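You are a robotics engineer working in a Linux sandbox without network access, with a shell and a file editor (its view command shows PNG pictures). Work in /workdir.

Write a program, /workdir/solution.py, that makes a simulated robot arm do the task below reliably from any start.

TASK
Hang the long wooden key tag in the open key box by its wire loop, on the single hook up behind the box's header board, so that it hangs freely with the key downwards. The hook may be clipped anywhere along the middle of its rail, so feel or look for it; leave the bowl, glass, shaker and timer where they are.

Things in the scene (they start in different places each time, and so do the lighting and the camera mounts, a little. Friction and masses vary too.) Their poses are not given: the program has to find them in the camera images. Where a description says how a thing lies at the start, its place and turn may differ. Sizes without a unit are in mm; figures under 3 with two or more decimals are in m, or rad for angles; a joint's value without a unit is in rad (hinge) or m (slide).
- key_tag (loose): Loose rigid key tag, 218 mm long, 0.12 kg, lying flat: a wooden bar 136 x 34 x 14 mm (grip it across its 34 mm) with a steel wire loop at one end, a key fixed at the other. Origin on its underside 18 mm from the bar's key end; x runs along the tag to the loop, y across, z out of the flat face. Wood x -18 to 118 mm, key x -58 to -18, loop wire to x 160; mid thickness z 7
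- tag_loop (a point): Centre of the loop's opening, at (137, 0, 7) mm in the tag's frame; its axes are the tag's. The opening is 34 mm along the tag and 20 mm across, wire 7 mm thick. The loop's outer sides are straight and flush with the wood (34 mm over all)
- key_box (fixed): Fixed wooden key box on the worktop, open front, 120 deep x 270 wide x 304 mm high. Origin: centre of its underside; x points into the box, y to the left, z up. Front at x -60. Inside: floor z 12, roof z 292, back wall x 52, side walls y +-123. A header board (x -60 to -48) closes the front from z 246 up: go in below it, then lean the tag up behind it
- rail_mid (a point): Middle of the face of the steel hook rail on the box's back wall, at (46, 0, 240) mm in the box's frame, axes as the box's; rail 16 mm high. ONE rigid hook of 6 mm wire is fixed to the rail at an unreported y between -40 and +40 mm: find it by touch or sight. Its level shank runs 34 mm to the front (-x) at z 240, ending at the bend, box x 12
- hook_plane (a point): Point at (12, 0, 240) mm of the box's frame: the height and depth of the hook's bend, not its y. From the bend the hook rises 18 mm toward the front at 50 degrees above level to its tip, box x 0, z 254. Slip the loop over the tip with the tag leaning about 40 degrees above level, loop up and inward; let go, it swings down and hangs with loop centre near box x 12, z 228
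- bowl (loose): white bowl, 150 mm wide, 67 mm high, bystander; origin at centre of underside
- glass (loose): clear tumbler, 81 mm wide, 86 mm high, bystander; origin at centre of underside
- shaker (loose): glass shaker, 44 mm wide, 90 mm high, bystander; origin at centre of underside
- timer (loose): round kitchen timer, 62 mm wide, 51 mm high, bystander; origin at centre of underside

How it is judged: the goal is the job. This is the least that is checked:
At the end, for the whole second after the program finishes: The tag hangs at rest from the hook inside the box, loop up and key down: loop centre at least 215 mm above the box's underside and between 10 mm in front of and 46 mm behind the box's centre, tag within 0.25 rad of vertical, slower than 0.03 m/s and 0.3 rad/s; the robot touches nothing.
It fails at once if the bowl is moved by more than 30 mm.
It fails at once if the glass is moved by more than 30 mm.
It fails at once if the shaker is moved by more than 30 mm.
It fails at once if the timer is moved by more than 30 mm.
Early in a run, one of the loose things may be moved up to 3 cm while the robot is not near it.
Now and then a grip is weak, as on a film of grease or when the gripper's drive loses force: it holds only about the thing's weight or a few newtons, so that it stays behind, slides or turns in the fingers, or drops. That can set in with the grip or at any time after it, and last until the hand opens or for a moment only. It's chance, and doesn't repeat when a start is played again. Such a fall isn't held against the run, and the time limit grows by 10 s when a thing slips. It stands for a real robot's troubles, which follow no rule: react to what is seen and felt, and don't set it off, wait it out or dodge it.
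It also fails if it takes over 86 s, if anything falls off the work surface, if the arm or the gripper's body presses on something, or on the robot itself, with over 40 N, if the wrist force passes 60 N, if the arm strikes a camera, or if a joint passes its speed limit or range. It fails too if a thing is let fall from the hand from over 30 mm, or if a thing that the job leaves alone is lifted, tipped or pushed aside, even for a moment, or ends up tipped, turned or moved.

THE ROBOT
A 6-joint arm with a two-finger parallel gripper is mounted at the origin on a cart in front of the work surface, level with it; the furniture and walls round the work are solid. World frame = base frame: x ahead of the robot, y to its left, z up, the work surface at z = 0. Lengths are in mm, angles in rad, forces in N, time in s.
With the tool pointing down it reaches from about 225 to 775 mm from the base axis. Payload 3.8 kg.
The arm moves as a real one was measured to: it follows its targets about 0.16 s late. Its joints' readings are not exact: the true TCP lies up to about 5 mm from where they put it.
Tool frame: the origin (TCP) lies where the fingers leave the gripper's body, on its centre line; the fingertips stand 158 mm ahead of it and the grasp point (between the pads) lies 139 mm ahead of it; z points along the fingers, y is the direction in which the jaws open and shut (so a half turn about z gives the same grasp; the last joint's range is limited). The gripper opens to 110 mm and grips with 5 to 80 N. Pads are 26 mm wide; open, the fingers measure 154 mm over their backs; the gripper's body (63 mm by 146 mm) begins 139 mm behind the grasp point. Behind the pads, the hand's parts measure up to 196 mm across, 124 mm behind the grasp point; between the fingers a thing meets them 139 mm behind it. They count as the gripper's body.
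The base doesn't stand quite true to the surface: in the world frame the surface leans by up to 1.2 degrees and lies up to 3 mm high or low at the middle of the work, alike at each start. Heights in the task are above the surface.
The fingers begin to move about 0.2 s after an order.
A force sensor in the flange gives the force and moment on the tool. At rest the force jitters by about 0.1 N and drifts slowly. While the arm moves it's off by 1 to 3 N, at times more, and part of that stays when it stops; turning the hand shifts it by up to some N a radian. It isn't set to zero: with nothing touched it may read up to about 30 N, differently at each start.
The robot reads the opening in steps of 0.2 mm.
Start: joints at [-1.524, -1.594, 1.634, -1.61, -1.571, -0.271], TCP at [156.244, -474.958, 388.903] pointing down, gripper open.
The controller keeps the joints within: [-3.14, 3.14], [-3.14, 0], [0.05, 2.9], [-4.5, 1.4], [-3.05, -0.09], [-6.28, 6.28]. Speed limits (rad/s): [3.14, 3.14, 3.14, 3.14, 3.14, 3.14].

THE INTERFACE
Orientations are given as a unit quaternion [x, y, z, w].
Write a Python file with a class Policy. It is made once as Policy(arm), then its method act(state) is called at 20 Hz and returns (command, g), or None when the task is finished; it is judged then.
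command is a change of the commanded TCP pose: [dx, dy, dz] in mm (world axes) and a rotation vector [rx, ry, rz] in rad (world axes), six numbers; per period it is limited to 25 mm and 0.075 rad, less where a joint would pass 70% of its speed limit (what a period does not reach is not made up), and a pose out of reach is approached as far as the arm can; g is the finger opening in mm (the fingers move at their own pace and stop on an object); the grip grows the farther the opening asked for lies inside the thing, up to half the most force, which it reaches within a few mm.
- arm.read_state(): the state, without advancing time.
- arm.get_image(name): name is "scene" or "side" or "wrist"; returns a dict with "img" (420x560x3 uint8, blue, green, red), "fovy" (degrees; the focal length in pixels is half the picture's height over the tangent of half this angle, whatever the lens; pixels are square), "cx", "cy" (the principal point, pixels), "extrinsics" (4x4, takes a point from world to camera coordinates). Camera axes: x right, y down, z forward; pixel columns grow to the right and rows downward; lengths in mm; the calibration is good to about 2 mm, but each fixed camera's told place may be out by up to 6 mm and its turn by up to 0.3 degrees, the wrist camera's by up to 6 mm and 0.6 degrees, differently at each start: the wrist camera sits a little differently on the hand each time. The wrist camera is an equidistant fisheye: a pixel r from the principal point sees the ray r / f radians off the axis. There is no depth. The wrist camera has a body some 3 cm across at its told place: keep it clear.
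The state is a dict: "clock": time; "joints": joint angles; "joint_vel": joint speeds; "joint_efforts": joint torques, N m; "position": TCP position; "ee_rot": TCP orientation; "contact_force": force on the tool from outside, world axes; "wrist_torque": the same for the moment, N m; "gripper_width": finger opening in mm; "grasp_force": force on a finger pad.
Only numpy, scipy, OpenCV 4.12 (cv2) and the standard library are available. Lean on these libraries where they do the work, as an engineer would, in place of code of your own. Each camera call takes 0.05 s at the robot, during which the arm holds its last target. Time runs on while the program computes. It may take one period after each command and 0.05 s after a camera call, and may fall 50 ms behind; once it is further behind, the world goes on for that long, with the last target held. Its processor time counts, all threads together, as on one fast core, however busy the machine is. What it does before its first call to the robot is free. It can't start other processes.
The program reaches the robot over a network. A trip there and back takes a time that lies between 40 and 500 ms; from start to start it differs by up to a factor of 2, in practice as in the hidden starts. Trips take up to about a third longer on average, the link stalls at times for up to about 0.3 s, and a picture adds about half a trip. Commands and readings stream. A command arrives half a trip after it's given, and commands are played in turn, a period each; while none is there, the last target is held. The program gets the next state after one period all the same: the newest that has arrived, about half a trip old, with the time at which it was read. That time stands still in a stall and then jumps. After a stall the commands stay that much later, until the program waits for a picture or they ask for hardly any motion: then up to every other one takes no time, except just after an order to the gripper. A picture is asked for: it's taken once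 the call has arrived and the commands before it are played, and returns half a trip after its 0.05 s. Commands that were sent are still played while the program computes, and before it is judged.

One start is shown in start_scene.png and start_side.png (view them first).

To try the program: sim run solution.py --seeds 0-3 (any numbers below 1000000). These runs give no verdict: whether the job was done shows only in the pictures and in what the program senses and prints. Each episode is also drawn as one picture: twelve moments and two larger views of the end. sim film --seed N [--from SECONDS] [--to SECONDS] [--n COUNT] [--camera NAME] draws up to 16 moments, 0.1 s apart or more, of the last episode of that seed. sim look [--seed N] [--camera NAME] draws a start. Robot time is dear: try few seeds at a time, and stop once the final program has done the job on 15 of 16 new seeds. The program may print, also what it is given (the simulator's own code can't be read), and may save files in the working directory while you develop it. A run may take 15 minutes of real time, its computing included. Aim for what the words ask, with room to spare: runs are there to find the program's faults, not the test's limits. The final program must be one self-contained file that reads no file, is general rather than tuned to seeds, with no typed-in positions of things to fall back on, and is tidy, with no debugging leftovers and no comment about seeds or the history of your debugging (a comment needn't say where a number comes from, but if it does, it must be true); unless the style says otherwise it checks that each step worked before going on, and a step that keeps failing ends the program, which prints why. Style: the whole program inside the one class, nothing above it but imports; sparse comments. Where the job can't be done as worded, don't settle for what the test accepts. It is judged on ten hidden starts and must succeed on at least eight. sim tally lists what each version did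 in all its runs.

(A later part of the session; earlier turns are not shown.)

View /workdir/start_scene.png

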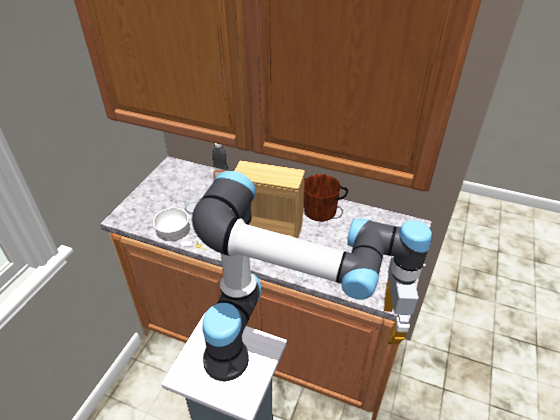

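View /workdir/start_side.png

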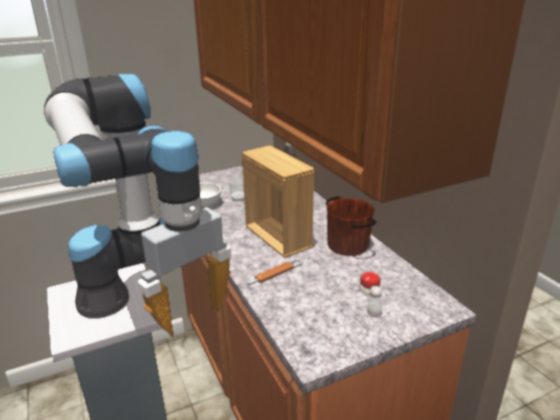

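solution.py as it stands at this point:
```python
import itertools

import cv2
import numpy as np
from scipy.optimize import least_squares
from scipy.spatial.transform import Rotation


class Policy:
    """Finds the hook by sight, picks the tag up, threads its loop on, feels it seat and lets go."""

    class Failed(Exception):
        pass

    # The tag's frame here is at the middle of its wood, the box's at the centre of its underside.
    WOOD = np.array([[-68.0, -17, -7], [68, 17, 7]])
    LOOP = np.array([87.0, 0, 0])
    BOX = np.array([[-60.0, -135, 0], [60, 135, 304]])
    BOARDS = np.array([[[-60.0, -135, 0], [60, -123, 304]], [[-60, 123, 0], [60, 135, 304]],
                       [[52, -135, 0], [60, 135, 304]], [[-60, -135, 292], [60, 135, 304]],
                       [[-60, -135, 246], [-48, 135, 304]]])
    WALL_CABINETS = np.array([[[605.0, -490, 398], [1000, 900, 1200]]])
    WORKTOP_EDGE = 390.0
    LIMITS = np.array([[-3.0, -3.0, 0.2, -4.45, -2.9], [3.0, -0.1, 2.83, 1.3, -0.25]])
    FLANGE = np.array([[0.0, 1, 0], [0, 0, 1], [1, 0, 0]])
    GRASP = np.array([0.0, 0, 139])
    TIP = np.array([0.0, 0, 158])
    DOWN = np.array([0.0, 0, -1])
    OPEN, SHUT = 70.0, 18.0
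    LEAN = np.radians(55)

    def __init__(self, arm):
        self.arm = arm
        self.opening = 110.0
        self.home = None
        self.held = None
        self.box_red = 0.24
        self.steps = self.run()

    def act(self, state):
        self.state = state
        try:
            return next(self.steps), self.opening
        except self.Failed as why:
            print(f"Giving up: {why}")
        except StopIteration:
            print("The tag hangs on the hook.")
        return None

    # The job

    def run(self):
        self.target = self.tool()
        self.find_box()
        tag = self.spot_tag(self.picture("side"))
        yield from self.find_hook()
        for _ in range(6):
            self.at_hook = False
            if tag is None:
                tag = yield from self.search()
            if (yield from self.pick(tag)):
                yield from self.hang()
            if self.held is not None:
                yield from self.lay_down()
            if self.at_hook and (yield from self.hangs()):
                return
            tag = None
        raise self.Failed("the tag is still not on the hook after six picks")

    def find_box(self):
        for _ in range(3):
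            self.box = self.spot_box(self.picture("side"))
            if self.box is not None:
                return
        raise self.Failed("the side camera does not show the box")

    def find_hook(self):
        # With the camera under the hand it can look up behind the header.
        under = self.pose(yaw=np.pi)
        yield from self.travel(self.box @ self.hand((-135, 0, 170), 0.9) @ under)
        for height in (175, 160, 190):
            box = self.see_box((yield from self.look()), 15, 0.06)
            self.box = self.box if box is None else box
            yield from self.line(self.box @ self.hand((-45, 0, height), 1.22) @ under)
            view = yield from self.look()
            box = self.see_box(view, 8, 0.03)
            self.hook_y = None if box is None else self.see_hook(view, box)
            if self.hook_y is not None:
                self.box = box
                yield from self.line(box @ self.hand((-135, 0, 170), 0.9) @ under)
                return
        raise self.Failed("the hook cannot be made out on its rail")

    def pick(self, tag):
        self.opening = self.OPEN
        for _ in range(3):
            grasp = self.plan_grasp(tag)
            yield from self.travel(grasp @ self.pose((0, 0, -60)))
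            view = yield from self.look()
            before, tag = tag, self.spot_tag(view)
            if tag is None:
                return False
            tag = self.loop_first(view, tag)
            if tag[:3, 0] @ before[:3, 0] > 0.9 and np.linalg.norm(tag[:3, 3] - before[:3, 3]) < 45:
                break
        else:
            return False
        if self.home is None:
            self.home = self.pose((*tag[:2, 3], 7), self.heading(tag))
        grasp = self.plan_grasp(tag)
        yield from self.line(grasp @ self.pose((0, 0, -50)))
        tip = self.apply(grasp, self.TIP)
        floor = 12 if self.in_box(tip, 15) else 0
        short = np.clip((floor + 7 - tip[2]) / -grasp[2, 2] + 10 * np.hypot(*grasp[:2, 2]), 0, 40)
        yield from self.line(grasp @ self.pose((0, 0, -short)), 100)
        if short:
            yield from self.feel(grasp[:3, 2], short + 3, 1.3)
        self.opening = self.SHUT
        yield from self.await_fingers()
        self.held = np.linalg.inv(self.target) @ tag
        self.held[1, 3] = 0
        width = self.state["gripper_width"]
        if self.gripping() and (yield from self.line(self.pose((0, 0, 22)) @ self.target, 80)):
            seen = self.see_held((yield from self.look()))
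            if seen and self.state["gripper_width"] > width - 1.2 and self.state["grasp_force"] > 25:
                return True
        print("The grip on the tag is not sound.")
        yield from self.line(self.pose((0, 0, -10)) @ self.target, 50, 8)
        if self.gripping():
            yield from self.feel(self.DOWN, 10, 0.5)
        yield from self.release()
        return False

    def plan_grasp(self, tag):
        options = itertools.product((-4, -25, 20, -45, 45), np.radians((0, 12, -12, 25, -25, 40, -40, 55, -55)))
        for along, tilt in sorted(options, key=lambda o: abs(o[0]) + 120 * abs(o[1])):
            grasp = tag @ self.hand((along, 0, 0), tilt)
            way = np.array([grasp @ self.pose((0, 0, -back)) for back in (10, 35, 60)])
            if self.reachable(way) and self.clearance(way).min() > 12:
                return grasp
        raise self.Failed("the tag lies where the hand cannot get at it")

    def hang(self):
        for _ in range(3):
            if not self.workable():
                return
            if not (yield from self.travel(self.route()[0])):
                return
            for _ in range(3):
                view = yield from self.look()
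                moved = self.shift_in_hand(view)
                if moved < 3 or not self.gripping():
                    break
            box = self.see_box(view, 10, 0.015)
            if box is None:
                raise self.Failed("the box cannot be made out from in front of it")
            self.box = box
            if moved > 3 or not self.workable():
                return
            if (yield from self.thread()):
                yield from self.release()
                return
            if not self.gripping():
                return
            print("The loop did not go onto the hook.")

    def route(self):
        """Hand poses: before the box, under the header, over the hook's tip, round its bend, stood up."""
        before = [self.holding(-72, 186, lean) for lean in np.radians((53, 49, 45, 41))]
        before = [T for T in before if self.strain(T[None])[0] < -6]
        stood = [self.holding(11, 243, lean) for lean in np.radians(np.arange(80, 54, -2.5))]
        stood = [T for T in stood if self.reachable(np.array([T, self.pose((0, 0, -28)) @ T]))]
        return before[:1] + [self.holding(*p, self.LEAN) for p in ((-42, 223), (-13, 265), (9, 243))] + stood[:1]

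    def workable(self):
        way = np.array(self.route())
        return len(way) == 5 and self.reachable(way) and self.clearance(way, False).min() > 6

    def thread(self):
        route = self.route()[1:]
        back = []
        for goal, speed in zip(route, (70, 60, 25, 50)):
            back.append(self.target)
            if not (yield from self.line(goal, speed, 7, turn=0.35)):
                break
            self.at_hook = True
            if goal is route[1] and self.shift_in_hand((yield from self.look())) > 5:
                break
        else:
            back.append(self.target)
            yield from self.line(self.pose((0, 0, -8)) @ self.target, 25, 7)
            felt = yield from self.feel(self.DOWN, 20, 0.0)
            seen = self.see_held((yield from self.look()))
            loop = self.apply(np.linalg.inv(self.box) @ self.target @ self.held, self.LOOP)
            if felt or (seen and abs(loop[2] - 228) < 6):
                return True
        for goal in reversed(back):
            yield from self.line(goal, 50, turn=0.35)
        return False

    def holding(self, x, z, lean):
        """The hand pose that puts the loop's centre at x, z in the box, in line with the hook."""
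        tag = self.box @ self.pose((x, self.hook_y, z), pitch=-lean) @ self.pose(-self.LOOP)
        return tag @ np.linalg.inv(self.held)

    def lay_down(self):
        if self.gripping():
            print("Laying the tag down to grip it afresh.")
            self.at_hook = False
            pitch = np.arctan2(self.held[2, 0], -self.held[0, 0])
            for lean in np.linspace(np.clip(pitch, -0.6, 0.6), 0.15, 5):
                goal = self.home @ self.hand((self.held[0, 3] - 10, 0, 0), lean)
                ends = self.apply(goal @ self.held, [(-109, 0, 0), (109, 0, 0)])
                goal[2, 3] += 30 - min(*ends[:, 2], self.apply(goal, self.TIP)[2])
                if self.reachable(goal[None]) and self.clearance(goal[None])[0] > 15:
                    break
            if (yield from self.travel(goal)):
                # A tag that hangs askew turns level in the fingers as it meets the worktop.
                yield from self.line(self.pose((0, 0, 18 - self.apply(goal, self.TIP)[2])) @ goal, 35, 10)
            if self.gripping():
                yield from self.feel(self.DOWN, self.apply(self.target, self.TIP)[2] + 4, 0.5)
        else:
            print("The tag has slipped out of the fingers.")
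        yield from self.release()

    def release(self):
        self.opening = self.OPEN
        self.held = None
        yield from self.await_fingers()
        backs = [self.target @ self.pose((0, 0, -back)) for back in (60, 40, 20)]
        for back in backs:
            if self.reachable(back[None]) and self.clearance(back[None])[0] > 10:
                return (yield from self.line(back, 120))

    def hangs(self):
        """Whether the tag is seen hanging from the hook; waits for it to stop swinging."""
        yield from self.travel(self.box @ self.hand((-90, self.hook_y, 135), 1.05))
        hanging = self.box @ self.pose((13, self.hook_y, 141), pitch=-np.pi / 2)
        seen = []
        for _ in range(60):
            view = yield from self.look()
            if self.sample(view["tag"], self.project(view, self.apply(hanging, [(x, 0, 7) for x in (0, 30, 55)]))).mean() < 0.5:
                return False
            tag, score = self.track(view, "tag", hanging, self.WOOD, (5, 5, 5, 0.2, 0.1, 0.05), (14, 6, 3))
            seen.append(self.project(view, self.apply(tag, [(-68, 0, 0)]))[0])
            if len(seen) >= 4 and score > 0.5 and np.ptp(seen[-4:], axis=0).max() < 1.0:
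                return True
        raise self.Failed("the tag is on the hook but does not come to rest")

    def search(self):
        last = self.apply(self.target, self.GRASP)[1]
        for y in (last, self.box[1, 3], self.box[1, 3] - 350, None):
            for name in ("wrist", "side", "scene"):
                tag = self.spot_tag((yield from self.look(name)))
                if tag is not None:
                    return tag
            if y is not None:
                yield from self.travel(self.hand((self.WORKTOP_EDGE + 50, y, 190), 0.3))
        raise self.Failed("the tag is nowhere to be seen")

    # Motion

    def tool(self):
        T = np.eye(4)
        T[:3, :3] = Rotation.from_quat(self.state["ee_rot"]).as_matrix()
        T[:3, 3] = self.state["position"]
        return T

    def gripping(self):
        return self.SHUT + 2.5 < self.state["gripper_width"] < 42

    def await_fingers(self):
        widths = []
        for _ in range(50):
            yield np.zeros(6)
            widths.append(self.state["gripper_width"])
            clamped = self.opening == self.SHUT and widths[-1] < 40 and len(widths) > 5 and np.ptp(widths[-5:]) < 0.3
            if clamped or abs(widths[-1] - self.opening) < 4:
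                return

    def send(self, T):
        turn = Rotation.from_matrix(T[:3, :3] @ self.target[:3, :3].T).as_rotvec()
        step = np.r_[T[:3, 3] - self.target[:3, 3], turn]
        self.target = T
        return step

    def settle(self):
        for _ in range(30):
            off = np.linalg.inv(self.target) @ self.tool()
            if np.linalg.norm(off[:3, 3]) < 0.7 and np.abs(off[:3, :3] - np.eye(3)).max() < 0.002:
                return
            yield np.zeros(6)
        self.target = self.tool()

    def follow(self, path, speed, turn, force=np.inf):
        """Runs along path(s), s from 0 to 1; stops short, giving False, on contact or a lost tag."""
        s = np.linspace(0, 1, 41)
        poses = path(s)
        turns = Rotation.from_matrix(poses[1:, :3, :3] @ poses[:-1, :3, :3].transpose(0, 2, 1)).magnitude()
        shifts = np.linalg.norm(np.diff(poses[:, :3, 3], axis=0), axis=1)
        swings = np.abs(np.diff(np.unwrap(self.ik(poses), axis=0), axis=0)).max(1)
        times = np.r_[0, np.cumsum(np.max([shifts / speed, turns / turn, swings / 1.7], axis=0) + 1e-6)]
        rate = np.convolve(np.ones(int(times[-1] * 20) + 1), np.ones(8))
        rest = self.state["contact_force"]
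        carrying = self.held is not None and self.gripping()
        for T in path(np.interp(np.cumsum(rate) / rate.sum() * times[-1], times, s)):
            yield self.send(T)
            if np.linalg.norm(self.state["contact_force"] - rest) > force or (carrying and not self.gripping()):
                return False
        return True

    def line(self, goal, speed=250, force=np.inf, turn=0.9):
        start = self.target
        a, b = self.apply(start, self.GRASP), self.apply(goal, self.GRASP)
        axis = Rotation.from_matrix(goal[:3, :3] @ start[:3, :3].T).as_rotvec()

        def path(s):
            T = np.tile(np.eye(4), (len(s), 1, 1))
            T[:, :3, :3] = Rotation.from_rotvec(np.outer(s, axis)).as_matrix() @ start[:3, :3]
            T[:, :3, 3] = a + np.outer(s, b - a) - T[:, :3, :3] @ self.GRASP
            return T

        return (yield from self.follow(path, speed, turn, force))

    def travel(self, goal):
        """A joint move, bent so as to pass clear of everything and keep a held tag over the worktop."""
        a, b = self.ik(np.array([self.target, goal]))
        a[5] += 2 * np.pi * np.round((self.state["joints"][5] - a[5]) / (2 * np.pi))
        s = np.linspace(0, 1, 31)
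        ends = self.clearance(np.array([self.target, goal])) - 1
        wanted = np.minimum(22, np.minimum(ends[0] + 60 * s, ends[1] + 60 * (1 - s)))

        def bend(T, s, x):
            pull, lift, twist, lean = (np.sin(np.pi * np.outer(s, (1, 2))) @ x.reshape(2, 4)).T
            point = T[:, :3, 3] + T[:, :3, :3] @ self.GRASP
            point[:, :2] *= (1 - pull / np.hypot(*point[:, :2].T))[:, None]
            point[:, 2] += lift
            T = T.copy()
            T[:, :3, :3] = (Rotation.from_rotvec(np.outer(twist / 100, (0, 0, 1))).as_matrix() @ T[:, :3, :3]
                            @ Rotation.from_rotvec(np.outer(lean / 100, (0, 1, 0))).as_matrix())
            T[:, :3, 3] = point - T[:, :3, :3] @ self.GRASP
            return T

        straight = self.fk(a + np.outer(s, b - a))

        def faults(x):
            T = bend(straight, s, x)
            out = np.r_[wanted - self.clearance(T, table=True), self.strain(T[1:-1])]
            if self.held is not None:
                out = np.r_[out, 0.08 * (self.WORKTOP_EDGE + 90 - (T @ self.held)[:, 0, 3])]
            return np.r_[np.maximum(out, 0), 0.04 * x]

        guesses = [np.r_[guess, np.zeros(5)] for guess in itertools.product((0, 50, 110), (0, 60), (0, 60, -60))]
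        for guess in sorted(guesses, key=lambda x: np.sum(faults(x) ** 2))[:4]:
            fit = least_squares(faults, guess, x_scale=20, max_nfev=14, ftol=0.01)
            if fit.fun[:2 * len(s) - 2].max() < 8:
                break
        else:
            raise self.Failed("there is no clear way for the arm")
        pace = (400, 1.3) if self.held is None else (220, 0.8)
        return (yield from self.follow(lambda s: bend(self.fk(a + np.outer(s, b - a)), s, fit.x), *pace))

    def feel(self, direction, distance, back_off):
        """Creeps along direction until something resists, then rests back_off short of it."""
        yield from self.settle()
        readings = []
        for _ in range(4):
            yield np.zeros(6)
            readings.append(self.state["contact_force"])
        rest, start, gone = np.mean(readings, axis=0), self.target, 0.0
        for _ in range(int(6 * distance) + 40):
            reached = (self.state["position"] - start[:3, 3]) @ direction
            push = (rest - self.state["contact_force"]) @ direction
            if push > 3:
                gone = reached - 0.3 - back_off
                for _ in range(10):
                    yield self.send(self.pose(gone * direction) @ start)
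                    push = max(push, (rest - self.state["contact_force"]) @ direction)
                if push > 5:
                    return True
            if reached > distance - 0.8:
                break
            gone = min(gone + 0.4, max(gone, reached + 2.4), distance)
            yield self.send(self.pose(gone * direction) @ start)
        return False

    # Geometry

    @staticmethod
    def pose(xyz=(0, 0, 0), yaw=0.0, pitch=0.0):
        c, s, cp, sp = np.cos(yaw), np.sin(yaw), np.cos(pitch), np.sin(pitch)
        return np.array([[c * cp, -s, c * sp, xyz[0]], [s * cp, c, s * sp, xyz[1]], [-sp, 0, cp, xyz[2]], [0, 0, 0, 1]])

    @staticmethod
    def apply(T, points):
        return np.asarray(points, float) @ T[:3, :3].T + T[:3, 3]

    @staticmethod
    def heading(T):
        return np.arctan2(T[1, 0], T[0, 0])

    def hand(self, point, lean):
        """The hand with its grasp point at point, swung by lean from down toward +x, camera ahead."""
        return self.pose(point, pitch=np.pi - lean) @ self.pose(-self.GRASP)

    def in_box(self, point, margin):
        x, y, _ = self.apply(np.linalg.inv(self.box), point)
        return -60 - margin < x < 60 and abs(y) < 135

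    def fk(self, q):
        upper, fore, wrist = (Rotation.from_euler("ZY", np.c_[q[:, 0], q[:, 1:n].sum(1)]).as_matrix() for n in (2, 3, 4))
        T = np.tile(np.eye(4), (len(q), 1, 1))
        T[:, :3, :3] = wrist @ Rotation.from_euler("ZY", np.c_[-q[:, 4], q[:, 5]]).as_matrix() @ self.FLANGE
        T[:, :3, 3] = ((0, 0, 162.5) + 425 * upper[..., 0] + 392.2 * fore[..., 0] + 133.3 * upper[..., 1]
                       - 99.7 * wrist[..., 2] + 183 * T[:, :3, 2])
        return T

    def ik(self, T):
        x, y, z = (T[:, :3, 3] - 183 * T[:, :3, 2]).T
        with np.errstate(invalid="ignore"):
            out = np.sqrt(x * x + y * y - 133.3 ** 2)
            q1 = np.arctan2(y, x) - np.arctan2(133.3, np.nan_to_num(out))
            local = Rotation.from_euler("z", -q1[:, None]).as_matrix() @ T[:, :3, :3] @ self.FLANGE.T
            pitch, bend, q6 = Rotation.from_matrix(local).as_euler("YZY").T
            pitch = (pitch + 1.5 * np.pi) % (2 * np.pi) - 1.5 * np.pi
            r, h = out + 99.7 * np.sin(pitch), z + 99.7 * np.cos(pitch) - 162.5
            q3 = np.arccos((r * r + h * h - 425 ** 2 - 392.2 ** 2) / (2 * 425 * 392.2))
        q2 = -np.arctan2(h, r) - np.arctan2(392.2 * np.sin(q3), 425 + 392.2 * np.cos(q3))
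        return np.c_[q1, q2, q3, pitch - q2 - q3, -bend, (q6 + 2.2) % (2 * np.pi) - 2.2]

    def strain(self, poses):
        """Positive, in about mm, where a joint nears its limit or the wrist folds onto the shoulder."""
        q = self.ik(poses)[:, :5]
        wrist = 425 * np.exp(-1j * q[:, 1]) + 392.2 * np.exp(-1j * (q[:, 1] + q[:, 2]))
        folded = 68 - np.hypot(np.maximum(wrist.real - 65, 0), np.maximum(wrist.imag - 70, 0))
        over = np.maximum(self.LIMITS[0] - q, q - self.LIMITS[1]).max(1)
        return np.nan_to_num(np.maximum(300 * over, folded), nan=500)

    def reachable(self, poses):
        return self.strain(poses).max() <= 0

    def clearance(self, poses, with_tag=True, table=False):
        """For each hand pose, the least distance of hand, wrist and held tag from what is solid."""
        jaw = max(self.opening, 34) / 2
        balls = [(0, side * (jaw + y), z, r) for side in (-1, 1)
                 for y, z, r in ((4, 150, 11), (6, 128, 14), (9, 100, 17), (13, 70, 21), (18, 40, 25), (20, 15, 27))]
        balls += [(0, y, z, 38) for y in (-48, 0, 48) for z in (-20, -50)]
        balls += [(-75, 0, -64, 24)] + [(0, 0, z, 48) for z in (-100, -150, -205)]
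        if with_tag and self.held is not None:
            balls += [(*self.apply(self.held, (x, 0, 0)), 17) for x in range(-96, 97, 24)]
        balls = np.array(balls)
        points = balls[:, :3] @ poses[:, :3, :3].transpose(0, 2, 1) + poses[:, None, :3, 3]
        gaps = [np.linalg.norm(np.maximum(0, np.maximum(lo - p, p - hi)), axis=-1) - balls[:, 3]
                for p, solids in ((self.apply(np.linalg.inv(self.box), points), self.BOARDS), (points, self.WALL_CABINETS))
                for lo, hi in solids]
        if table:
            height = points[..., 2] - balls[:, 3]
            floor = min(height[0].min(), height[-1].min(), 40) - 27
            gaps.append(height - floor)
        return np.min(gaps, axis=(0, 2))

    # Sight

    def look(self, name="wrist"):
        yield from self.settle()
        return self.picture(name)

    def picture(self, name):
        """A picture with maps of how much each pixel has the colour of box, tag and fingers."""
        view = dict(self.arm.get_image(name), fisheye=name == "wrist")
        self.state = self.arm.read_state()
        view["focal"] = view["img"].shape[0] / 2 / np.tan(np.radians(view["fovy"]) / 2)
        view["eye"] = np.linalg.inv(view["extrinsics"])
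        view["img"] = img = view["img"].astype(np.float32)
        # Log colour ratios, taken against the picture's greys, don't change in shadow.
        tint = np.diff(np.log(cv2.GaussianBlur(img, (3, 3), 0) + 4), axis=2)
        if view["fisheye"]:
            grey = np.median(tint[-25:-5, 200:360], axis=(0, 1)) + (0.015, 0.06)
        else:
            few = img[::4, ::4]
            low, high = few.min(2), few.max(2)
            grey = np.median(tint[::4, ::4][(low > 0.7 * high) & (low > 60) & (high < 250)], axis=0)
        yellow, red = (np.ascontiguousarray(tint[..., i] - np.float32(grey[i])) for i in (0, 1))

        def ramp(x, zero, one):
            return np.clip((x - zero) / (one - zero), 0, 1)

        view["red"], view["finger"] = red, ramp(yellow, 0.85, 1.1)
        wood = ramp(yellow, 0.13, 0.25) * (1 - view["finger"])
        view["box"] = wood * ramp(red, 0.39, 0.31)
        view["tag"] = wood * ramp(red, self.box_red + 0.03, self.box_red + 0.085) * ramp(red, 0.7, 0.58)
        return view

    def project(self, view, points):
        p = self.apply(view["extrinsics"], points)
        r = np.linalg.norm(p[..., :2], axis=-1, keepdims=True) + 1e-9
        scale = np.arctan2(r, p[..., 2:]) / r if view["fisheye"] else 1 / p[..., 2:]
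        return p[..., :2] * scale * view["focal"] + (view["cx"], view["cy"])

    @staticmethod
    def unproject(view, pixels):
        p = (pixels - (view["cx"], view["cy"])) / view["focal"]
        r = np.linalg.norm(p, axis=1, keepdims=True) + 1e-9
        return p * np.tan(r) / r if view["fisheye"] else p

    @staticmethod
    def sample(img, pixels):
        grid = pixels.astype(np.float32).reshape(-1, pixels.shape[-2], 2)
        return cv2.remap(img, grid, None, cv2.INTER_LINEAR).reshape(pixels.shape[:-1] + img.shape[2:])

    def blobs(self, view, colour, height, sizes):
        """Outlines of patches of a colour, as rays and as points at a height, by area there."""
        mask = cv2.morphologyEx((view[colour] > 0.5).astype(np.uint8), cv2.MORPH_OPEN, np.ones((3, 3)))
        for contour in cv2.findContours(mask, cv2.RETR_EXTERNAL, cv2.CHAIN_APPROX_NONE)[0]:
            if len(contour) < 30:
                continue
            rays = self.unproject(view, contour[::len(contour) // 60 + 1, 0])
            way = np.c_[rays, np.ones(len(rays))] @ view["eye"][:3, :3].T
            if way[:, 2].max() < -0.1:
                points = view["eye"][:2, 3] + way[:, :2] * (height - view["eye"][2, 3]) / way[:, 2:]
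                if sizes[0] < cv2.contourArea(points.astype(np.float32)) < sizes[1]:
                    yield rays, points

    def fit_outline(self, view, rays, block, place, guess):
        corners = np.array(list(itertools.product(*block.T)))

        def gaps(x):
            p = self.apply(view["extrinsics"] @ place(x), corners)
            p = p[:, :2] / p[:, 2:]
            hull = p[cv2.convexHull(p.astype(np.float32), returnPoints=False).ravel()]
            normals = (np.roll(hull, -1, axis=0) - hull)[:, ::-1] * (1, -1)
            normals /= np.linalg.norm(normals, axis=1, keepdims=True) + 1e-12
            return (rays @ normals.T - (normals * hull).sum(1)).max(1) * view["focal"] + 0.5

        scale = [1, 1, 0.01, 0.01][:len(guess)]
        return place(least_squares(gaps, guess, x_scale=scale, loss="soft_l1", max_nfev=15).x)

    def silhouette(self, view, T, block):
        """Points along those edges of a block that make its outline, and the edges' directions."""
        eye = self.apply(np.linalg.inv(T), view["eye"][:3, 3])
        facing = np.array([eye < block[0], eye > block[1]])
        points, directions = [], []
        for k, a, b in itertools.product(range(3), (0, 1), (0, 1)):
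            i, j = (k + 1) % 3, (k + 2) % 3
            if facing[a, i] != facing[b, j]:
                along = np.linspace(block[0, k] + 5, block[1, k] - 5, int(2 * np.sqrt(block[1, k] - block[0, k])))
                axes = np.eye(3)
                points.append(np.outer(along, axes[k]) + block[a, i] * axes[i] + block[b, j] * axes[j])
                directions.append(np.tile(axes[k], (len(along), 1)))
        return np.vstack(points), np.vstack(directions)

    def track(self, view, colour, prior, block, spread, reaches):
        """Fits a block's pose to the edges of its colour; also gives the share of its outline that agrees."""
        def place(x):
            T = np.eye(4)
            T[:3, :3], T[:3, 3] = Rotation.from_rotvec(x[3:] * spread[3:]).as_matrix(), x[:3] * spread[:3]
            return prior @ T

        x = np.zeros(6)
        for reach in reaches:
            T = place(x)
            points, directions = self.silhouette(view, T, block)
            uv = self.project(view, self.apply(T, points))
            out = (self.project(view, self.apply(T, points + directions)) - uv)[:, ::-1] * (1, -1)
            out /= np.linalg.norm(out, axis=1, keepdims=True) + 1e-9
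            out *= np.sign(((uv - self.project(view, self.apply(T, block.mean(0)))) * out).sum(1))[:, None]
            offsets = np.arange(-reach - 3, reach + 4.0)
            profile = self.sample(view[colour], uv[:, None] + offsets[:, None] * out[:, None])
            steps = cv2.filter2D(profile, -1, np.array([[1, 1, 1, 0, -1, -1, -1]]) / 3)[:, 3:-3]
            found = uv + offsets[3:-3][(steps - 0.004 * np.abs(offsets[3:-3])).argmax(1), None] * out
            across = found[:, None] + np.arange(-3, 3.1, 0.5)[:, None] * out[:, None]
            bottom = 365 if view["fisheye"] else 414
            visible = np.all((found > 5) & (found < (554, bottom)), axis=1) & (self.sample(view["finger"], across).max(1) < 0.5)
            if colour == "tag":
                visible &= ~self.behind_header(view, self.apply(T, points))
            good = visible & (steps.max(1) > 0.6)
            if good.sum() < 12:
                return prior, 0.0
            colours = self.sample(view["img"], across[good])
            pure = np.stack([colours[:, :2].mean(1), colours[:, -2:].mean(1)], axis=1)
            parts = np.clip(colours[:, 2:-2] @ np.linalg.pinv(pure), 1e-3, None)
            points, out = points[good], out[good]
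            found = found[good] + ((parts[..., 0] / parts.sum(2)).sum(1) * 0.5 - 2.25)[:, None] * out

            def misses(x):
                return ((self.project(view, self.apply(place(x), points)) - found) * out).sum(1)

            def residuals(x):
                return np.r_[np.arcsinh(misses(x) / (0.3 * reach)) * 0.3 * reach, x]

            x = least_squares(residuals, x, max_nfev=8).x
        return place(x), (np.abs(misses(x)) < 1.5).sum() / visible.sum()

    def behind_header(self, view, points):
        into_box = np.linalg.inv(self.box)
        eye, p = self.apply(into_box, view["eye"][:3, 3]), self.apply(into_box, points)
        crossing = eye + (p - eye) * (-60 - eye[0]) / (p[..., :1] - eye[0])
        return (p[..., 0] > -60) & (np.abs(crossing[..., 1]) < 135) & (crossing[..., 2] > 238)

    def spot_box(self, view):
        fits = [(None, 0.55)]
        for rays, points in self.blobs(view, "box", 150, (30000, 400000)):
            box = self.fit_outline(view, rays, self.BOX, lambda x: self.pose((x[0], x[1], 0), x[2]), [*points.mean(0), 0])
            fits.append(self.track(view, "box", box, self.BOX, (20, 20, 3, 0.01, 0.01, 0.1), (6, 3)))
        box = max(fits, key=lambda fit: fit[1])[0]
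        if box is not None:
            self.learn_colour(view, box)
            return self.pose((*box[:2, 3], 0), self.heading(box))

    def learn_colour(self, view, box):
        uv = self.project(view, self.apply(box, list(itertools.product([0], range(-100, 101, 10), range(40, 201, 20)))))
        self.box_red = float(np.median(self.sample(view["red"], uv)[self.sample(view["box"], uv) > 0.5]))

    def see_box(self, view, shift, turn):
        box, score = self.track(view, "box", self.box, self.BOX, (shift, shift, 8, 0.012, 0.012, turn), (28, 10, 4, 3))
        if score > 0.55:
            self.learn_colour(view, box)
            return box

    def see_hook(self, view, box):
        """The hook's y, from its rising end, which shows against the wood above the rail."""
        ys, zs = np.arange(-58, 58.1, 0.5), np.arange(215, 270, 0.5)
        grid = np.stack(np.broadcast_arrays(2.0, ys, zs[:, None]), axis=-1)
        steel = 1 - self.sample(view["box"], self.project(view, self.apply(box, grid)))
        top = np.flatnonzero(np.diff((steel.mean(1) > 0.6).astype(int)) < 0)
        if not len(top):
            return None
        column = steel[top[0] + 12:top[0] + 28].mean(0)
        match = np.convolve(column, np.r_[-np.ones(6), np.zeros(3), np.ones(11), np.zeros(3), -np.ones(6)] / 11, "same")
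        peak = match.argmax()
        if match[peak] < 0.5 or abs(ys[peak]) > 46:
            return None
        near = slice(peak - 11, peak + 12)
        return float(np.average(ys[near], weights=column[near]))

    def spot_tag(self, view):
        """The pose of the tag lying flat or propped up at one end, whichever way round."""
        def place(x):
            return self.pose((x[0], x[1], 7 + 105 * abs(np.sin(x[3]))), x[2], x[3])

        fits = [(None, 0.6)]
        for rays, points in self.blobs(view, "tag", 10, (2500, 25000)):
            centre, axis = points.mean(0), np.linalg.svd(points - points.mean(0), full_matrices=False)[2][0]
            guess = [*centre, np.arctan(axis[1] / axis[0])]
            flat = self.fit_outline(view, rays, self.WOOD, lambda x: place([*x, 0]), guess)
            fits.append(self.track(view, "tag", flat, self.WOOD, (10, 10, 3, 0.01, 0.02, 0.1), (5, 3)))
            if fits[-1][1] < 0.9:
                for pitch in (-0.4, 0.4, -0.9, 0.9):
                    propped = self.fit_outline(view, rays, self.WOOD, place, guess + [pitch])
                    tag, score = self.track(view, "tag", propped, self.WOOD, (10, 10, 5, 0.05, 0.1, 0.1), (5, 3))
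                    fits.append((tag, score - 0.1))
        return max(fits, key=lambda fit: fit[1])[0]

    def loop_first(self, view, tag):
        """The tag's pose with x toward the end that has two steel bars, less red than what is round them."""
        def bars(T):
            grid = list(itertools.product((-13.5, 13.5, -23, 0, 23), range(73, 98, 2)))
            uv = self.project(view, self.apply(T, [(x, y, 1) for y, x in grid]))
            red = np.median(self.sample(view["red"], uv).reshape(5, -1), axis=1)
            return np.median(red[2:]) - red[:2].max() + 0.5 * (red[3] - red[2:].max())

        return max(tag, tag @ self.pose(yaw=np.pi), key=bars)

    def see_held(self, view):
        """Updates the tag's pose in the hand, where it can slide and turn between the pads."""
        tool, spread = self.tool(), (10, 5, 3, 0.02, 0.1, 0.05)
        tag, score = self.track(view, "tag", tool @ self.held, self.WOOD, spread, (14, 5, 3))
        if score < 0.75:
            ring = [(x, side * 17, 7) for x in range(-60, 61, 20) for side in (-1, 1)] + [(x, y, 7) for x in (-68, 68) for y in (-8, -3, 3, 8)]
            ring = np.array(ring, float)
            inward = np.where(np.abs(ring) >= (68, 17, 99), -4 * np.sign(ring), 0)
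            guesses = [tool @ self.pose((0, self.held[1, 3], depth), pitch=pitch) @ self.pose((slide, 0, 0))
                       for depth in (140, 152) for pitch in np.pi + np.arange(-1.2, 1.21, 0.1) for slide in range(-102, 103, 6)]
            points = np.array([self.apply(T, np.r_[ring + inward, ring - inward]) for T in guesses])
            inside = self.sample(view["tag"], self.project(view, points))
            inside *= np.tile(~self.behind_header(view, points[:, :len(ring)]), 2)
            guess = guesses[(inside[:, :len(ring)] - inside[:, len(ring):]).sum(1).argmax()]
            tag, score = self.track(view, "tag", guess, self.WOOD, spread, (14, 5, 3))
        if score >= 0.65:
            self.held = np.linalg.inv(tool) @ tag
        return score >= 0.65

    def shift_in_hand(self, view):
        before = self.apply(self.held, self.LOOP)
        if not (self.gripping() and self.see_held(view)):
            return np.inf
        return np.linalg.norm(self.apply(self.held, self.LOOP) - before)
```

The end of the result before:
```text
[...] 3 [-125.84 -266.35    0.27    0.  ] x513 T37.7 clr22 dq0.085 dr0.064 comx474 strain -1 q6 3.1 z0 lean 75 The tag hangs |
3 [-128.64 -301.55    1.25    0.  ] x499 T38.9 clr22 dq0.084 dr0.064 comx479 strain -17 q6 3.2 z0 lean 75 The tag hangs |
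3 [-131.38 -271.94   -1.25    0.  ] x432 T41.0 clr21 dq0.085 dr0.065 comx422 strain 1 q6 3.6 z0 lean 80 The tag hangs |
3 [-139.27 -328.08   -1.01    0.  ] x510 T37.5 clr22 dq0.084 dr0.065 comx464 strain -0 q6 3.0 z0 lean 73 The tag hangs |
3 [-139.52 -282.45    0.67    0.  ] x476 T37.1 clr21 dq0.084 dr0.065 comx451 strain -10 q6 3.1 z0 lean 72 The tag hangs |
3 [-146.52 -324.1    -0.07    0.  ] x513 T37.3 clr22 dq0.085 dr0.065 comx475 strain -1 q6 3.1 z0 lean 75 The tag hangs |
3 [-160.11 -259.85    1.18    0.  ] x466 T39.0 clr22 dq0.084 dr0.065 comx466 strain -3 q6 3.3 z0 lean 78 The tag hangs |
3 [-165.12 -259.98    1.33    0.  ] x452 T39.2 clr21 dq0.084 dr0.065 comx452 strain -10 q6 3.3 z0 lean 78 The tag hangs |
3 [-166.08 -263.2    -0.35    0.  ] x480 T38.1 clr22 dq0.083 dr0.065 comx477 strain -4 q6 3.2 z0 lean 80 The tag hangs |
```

```bash
cd /workdir; python3 - <<'E'
s=open('solution.py').read()
s=s.replace("np.clip((floor + 7 - tip[2]) / -grasp[2, 2] + 10 * np.hypot(*grasp[:2, 2]), 0, 40)","np.clip((floor + 7 + 13 * np.hypot(*grasp[:2, 2]) - tip[2]) / -grasp[2, 2], 0, 45)")
open('solution.py','w').write(s)
E
sim run dev.py --seeds 14-19 | cut -c1-190
```

```text
seed 14: ran (36.83 s, 0.17 s of it while the program computed)
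  peaks (forces smoothed over 0.04 s; joint_speed as a share of its limit): {'wrist_N': 14.68, 'joint_speed': 0.53}
  printed:
      0.2 name 635_110 [635.3 110.4   0.    8.1] [1.0]
      0.6 spot side [ 534.2 -137.6    5.2   35.3    2.7   -0.2] [0.99]
      3.6 box [634.6 100.6   0.3   8.3  -0.4  -0.4] 0.93
      5.4 box [632.9 100.7   1.1   7.9  -0.5  -0.6] 0.85
      5.4 hook 3.8881672150193665
     10.4 tag [ 552.4 -148.7    2.5   30.7    0.9   -0.3] [0.0, 0.0, 0.0, 0.0, 0.0, 0.95]
     14.5 feel True 7.1 of 26.4 peak 15.0 tipz 0.1
     16.7 held True loop [-112.1    0.3  155.7] ang [0.5 0.6 0. ] inbox [ -33.9 -202.1   19.6] [0.92] w31.6 f40
     20.2 held True loop [-112.2    0.2  154.3] ang [ 0.5  0.2 -0. ] inbox [-73.    3.9 186.7] [0.98] w31.6 f40
     20.2 box [631.3  99.5  -3.9   8.3  -0.8  -0.4] 0.89
     23.2 held True loop [-110.5    0.1  151.1] ang [ 0.4 -2.2  0. ] inbox [-16.7   3.8 265.2] [1.0] w31.6 f40
     29.2 feel True 6.0 of 20.0 peak 5.2 tipz 118.0
     29.5 held True loop [-112.     0.2  154.3] ang [ 0.5  0.2 -0. ] inbox [ 10.7   3.9 228.7] [1.0] w31.6 f40
     29.5 thread True [1.3, 1.4, 1.6, 1.4, 1.9] lean 71
     35.4 hangs True 10 [0.85]
    The tag hangs on the hook.
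seed 15: ran (42.3 s, 0.41 s of it while the program computed)
  peaks (forces smoothed over 0.04 s; joint_speed as a share of its limit): {'wrist_N': 16.98, 'joint_speed': 0.54}
  printed:
      0.3 name 630_171 [630.3 170.7   0.  -11. ] [0.98]
      0.6 spot side [ 502.6 -252.2    3.8   12.6    2.7   -0.3] [0.9]
      4.5 box [626.4 155.6  -0.1 -10.7  -0.7  -0.5] 0.96
      6.3 box [625.8 156.4  -1.2 -10.8  -1.4  -0.6] 0.84
      6.3 hook -28.33462841894726
     11.5 tag [ 516.4 -237.3    6.1    6.8    0.8   -0. ] [0.38, 0.4, 0.47, 0.54, 0.47, 1.0]
     15.9 feel True 6.5 of 23.1 peak 16.6 tipz 0.6
     18.1 held True loop [-91.    4.3 151.2] ang [-1.1 -0.8  0.2] inbox [  48.5 -377.1   24. ] [0.84] w31.6 f40
     22.6 held True loop [-91.1   4.1 149.2] ang [-1.2 -1.6  0.3] inbox [-73.6 -28.5 187. ] [0.87] w31.6 f40
     22.6 box [625.8 169.7  -4.3 -10.6  -0.4  -0.4] 0.92
     25.8 held True loop [-89.1   4.  147.3] ang [-1.2 -3.1  0.1] inbox [-15.9 -28.5 264.2] [1.0] w31.6 f40
     32.8 feel True 7.1 of 20.0 peak 7.2 tipz 132.9
     33.1 held True loop [-91.    4.3 150.3] ang [-1.1 -1.1  0.2] inbox [ 11.9 -28.1 227.3] [0.84] w31.6 f40
     33.1 thread True [2.8, 1.6, 1.3, 2.6, 1.4] lean 79
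     40.9 hangs True 12 [0.87]
    The tag hangs on the hook.
seed 16: ran (41.58 s, 0.98 s of it while the program computed)
  peaks (forces smoothed over 0.04 s; joint_speed as a share of its limit): {'wrist_N': 16.16, 'joint_speed': 0.54}
  printed:
      0.3 name 628_113 [628.4 113.1   0.   -4.1] [1.0]
      0.5 spot side [ 556.8 -289.2    3.3  -32.3   -0.4   -0.4] [0.94]
      4.0 box [625.3 108.8   1.7  -3.4  -0.6  -0.2] 0.99
      5.6 box [623.1 108.6   2.   -3.5  -0.9  -0.4] 0.85
      5.6 hook -38.012570130531145
     10.1 spot wrist None [0.24, 0.26, 0.33, 0.0, 0.0, 0.0, 0.0, 0.45, 0.43, 0.35, 0.09, 0.13, 0.0, 0.0, 0.0]
     10.6 spot wrist None [0.0, 0.0, 0.0, 0.0, 0.0, 0.15, 0.0, 0.31, 0.31, 0.11]
     11.0 spot side [ 549.  -307.8    3.8  -31.7   -0.5   -0.4] [0.96]
     11.0 search side [ 549.  -307.8    3.8  -31.7   -0.5   -0.4] [0.96]
     12.3 tag [ 535.4 -309.5    5.1  -33.4    0.    -0.1] [0.0, 0.23, 0.26, 0.33, 0.0, 0.0, 0.0, 0.0, 0.59, 0.45, 0.0, 0.0, 0.49, 0.71, 0.37, 1.0]
     16.3 feel True 5.5 of 23.9 peak 16.3 tipz 1.5
     18.3 held True loop [-91.3   0.9 152.1] ang [-0.1 -0.5  0. ] inbox [  14.3 -465.5   23.9] [0.93] w31.6 f40
     22.6 held True loop [-91.2   0.9 149.1] ang [-0.1 -1.8  0.2] inbox [-74.4 -38.  187.5] [0.82] w31.6 f40
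     22.6 box [619.5 110.3  -5.9  -3.8  -0.7  -0.5] 0.91
     25.5 held True loop [-89.9   1.  148.8] ang [-0.1 -2.1  0.3] inbox [-14.1 -37.9 264. ] [1.0] w31.6 f40
     32.3 feel True 9.1 of 20.0 peak 9.4 tipz 130.4
     32.6 held True loop [-91.1   1.  150.1] ang [-0.1 -1.4  0.6] inbox [ 11.7 -37.8 225.5] [0.83] w31.6 f40
     32.6 thread True [1.6, 2.0, 1.9, 2.5, 1.4] lean 74
     40.1 hangs True 16 [0.85]
    The tag hangs on the hook.
seed 17: ran (50.61 s, 0.42 s of it while the program computed)
  peaks (forces smoothed over 0.04 s; joint_speed as a share of its limit): {'wrist_N': 16.54, 'joint_speed': 0.54}
  printed:
      0.2 name 631_71 [630.7  70.7   0.   -3.7] [1.0]
      0.6 spot side [ 482.8 -336.9    1.6  -41.3   -1.    -0.4] [0.98]
      4.0 box [629.6  72.2  -2.9  -3.3  -0.5  -0.1] 0.97
      5.8 box [629.1  72.2  -3.6  -3.1  -0.7  -0.1] 0.86
      5.8 hook -9.25830248382181
     10.3 tag [ 483.5 -358.8    6.1  -43.     1.1   -0.2] [0.25, 0.32, 0.0, 0.0, 0.0, 0.95]
     14.4 feel True 5.8 of 23.1 peak 15.2 tipz 1.4
     16.7 held True loop [-90.2   0.8 163.2] ang [ 0.2 -5.  -0. ] inbox [ -55.7 -492.9   19.6] [1.0] w18.0 f0
    The grip on the tag is not sound.
     19.8 search wrist [ 483.  -357.8    4.7  -43.    -0.4   -0. ] [0.0, 0.0, 0.0, 0.0, 0.0, 1.0]
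     21.2 tag [ 483.8 -358.6    6.5  -43.     0.6   -0. ] [0.25, 0.23, 0.0, 0.0, 0.22, 1.0]
     25.3 feel True 6.3 of 22.6 peak 9.6 tipz 0.9
     27.6 held True loop [-90.    0.6 150. ] ang [-0.2 -1.2  0.1] inbox [ -55.4 -492.6   32.8] [0.98] w30.4 f40
     31.9 held True loop [-90.    0.5 153.6] ang [-0.2  0.9  0.1] inbox [-69.2  -9.4 183.5] [0.85] w29.9 f40
     32.2 held True loop [-90.    0.7 153.9] ang [-0.1  1.1  0. ] inbox [-69.   -9.1 183.3] [0.86] w29.9 f40
     32.2 box [632.7  71.9   1.4  -3.6  -0.8  -0.4] 0.92
     35.4 held True loop [-88.    0.5 153.9] ang [-0.3 -0.   0.1] inbox [-14.2  -9.4 263. ] [1.0] w29.9 f40
     42.2 feel True 8.6 of 20.0 peak 8.0 tipz 140.2
     42.6 held True loop [-90.2   0.5 154.6] ang [-0.3  1.4 -0.1] inbox [ 11.5  -9.4 226.4] [0.94] w29.9 f40
     42.6 thread True [2.1, 2.5, 2.1, 2.1, 1.2] lean 74
     49.2 hangs True 9 [0.96]
    The tag hangs on the hook.
seed 18: ran (50.39 s, 0.56 s of it while the program computed)
  peaks (forces smoothed over 0.04 s; joint_speed as a share of its limit): {'wrist_N': 9.61, 'joint_speed': 0.54}
  printed:
      0.2 name 618_161 [618.2 160.5   0.  -10. ] [1.0, 0.0]
      0.5 spot side [ 512.4 -257.6    3.3  -11.6    1.    -0.4] [1.0, 0.56, 0.57, 0.3, 0.4, 0.4]
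      4.5 box [618.7 149.1   1.5  -9.9  -0.5  -0.3] 1.0
      6.1 box [616.6 150.1   1.8  -9.8  -0.9  -0.3] 0.87
      6.1 hook 4.943316536473798
     10.7 tag [ 504.2 -244.9    5.3  -14.8   -0.2    0.1] [1.0]
     14.4 feel True 6.5 of 23.8 peak 9.7 tipz 0.5
     16.7 held True loop [-90.8  -0.6 163.8] ang [ 0.  -4.2  0. ] inbox [  43.2 -416.5   12. ] [1.0] w18.0 f0
    The grip on the tag is not sound.
     19.5 search wrist [ 504.  -245.5    5.1  -14.7   -0.7    0. ] [0.6, 0.65, 0.62, 0.66, 0.62, 1.0]
     20.7 tag [ 505.  -245.7    6.6  -14.8    0.2   -0. ] [0.67, 0.65, 0.57, 0.0, 0.63, 1.0]
     24.6 feel True 6.9 of 22.4 peak 7.7 tipz 0.2
     26.7 held True loop [-89.8  -0.5 149.2] ang [ 0.  -1.2  0. ] inbox [  43.2 -417.1   25.5] [0.82] w30.2 f40
     31.0 held True loop [-89.6  -0.5 148.5] ang [ 0.1 -1.7  0. ] inbox [-72.8   4.9 186. ] [0.83] w30.2 f40
     31.0 box [613.1 148.3  -5.2  -9.9  -0.9  -0.4] 0.89
     33.9 held True loop [-88.   -0.6 147.9] ang [ 0.1 -2.2  0.1] inbox [-14.5   4.9 263.7] [1.0] w30.2 f40
     41.1 feel True 10.8 of 20.0 peak 9.0 tipz 129.3
     41.4 held True loop [-89.3  -0.6 150.4] ang [ 0.  -0.6  0.1] inbox [ 12.5   5.  223.6] [0.83] w30.2 f40
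     41.4 thread True [1.8, 2.2, 2.3, 2.0, 1.5] lean 79
     49.0 hangs True 19 [0.77]
    The tag hangs on the hook.
seed 19: ran (51.18 s, 0.25 s of it while the program computed)
  peaks (forces smoothed over 0.04 s; joint_speed as a share of its limit): {'wrist_N': 14.99, 'joint_speed': 0.54}
  printed:
      0.3 name 623_191 [623.3 190.8   0.  -10.1] [0.97]
      0.5 spot side [ 512.8 -261.     4.2   18.     2.2   -0.3] [1.0]
      4.2 box [619.2 174.2  -4.4 -10.4  -0.3  -0.2] 0.99
      5.8 box [618.5 175.1  -2.7 -10.4  -0.5  -0.2] 0.86
      5.8 hook 17.28165262578282
     10.9 tag [ 520.5 -256.2    1.4   13.1   -0.6   -0. ] [0.98]
     14.7 feel True 6.2 of 27.8 peak 15.6 tipz 0.9
     16.9 held True loop [-92.2   2.2 159.5] ang [-0.8  1.9 -0. ] inbox [  61.8 -404.7   22.9] [1.0] w31.6 f40
    The grip on the tag is not sound.
     19.6 feel False 10.0 of 10.0 peak 0.9 tipz 2.9
     21.8 search wrist [ 521.2 -252.4    2.2   12.2    0.3   -0. ] [1.0]
     22.9 tag [ 519.9 -252.7    1.3   12.3   -0.6    0. ] [0.96]
     26.6 feel True 6.3 of 27.9 peak 14.2 tipz 0.9
     28.8 held True loop [-92.1   2.  159.9] ang [-0.9  2.  -0. ] inbox [  61.  -402.7   22.5] [1.0] w31.6 f40
     33.6 held True loop [-92.4   2.  157.1] ang [-0.9  1.  -0.1] inbox [-74.2  17.3 187.6] [1.0] w31.6 f40
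     33.6 box [620.2 180.4  -5.3 -10.5  -1.3  -0.3] 0.9
     36.5 held True loop [-90.9   2.  155.6] ang [-0.9 -0.5 -0.1] inbox [-15.1  17.3 264.3] [1.0] w31.6 f40
     42.4 feel True 2.7 of 20.0 peak 7.9 tipz 136.1
     42.7 held True loop [-91.    2.  155.1] ang [-0.9 -0.4 -0.2] inbox [  8.6  17.3 231.1] [0.85] w31.6 f40
     42.7 thread True [1.5, 2.4, 1.5, 1.9, 1.4] lean 80
     49.8 hangs True 17 [0.85]
    The tag hangs on the hook.
seed 14 drawn, picture: /workdir/pics/film_21_14.png
seed 15 drawn, picture: /workdir/pics/film_21_15.png
seed 16 drawn, picture: /workdir/pics/film_21_16.png
seed 17 drawn, picture: /workdir/pics/film_21_17.png
seed 18 drawn, picture: /workdir/pics/film_21_18.png
seed 19 drawn, picture: /workdir/pics/film_21_19.png
6 run
```

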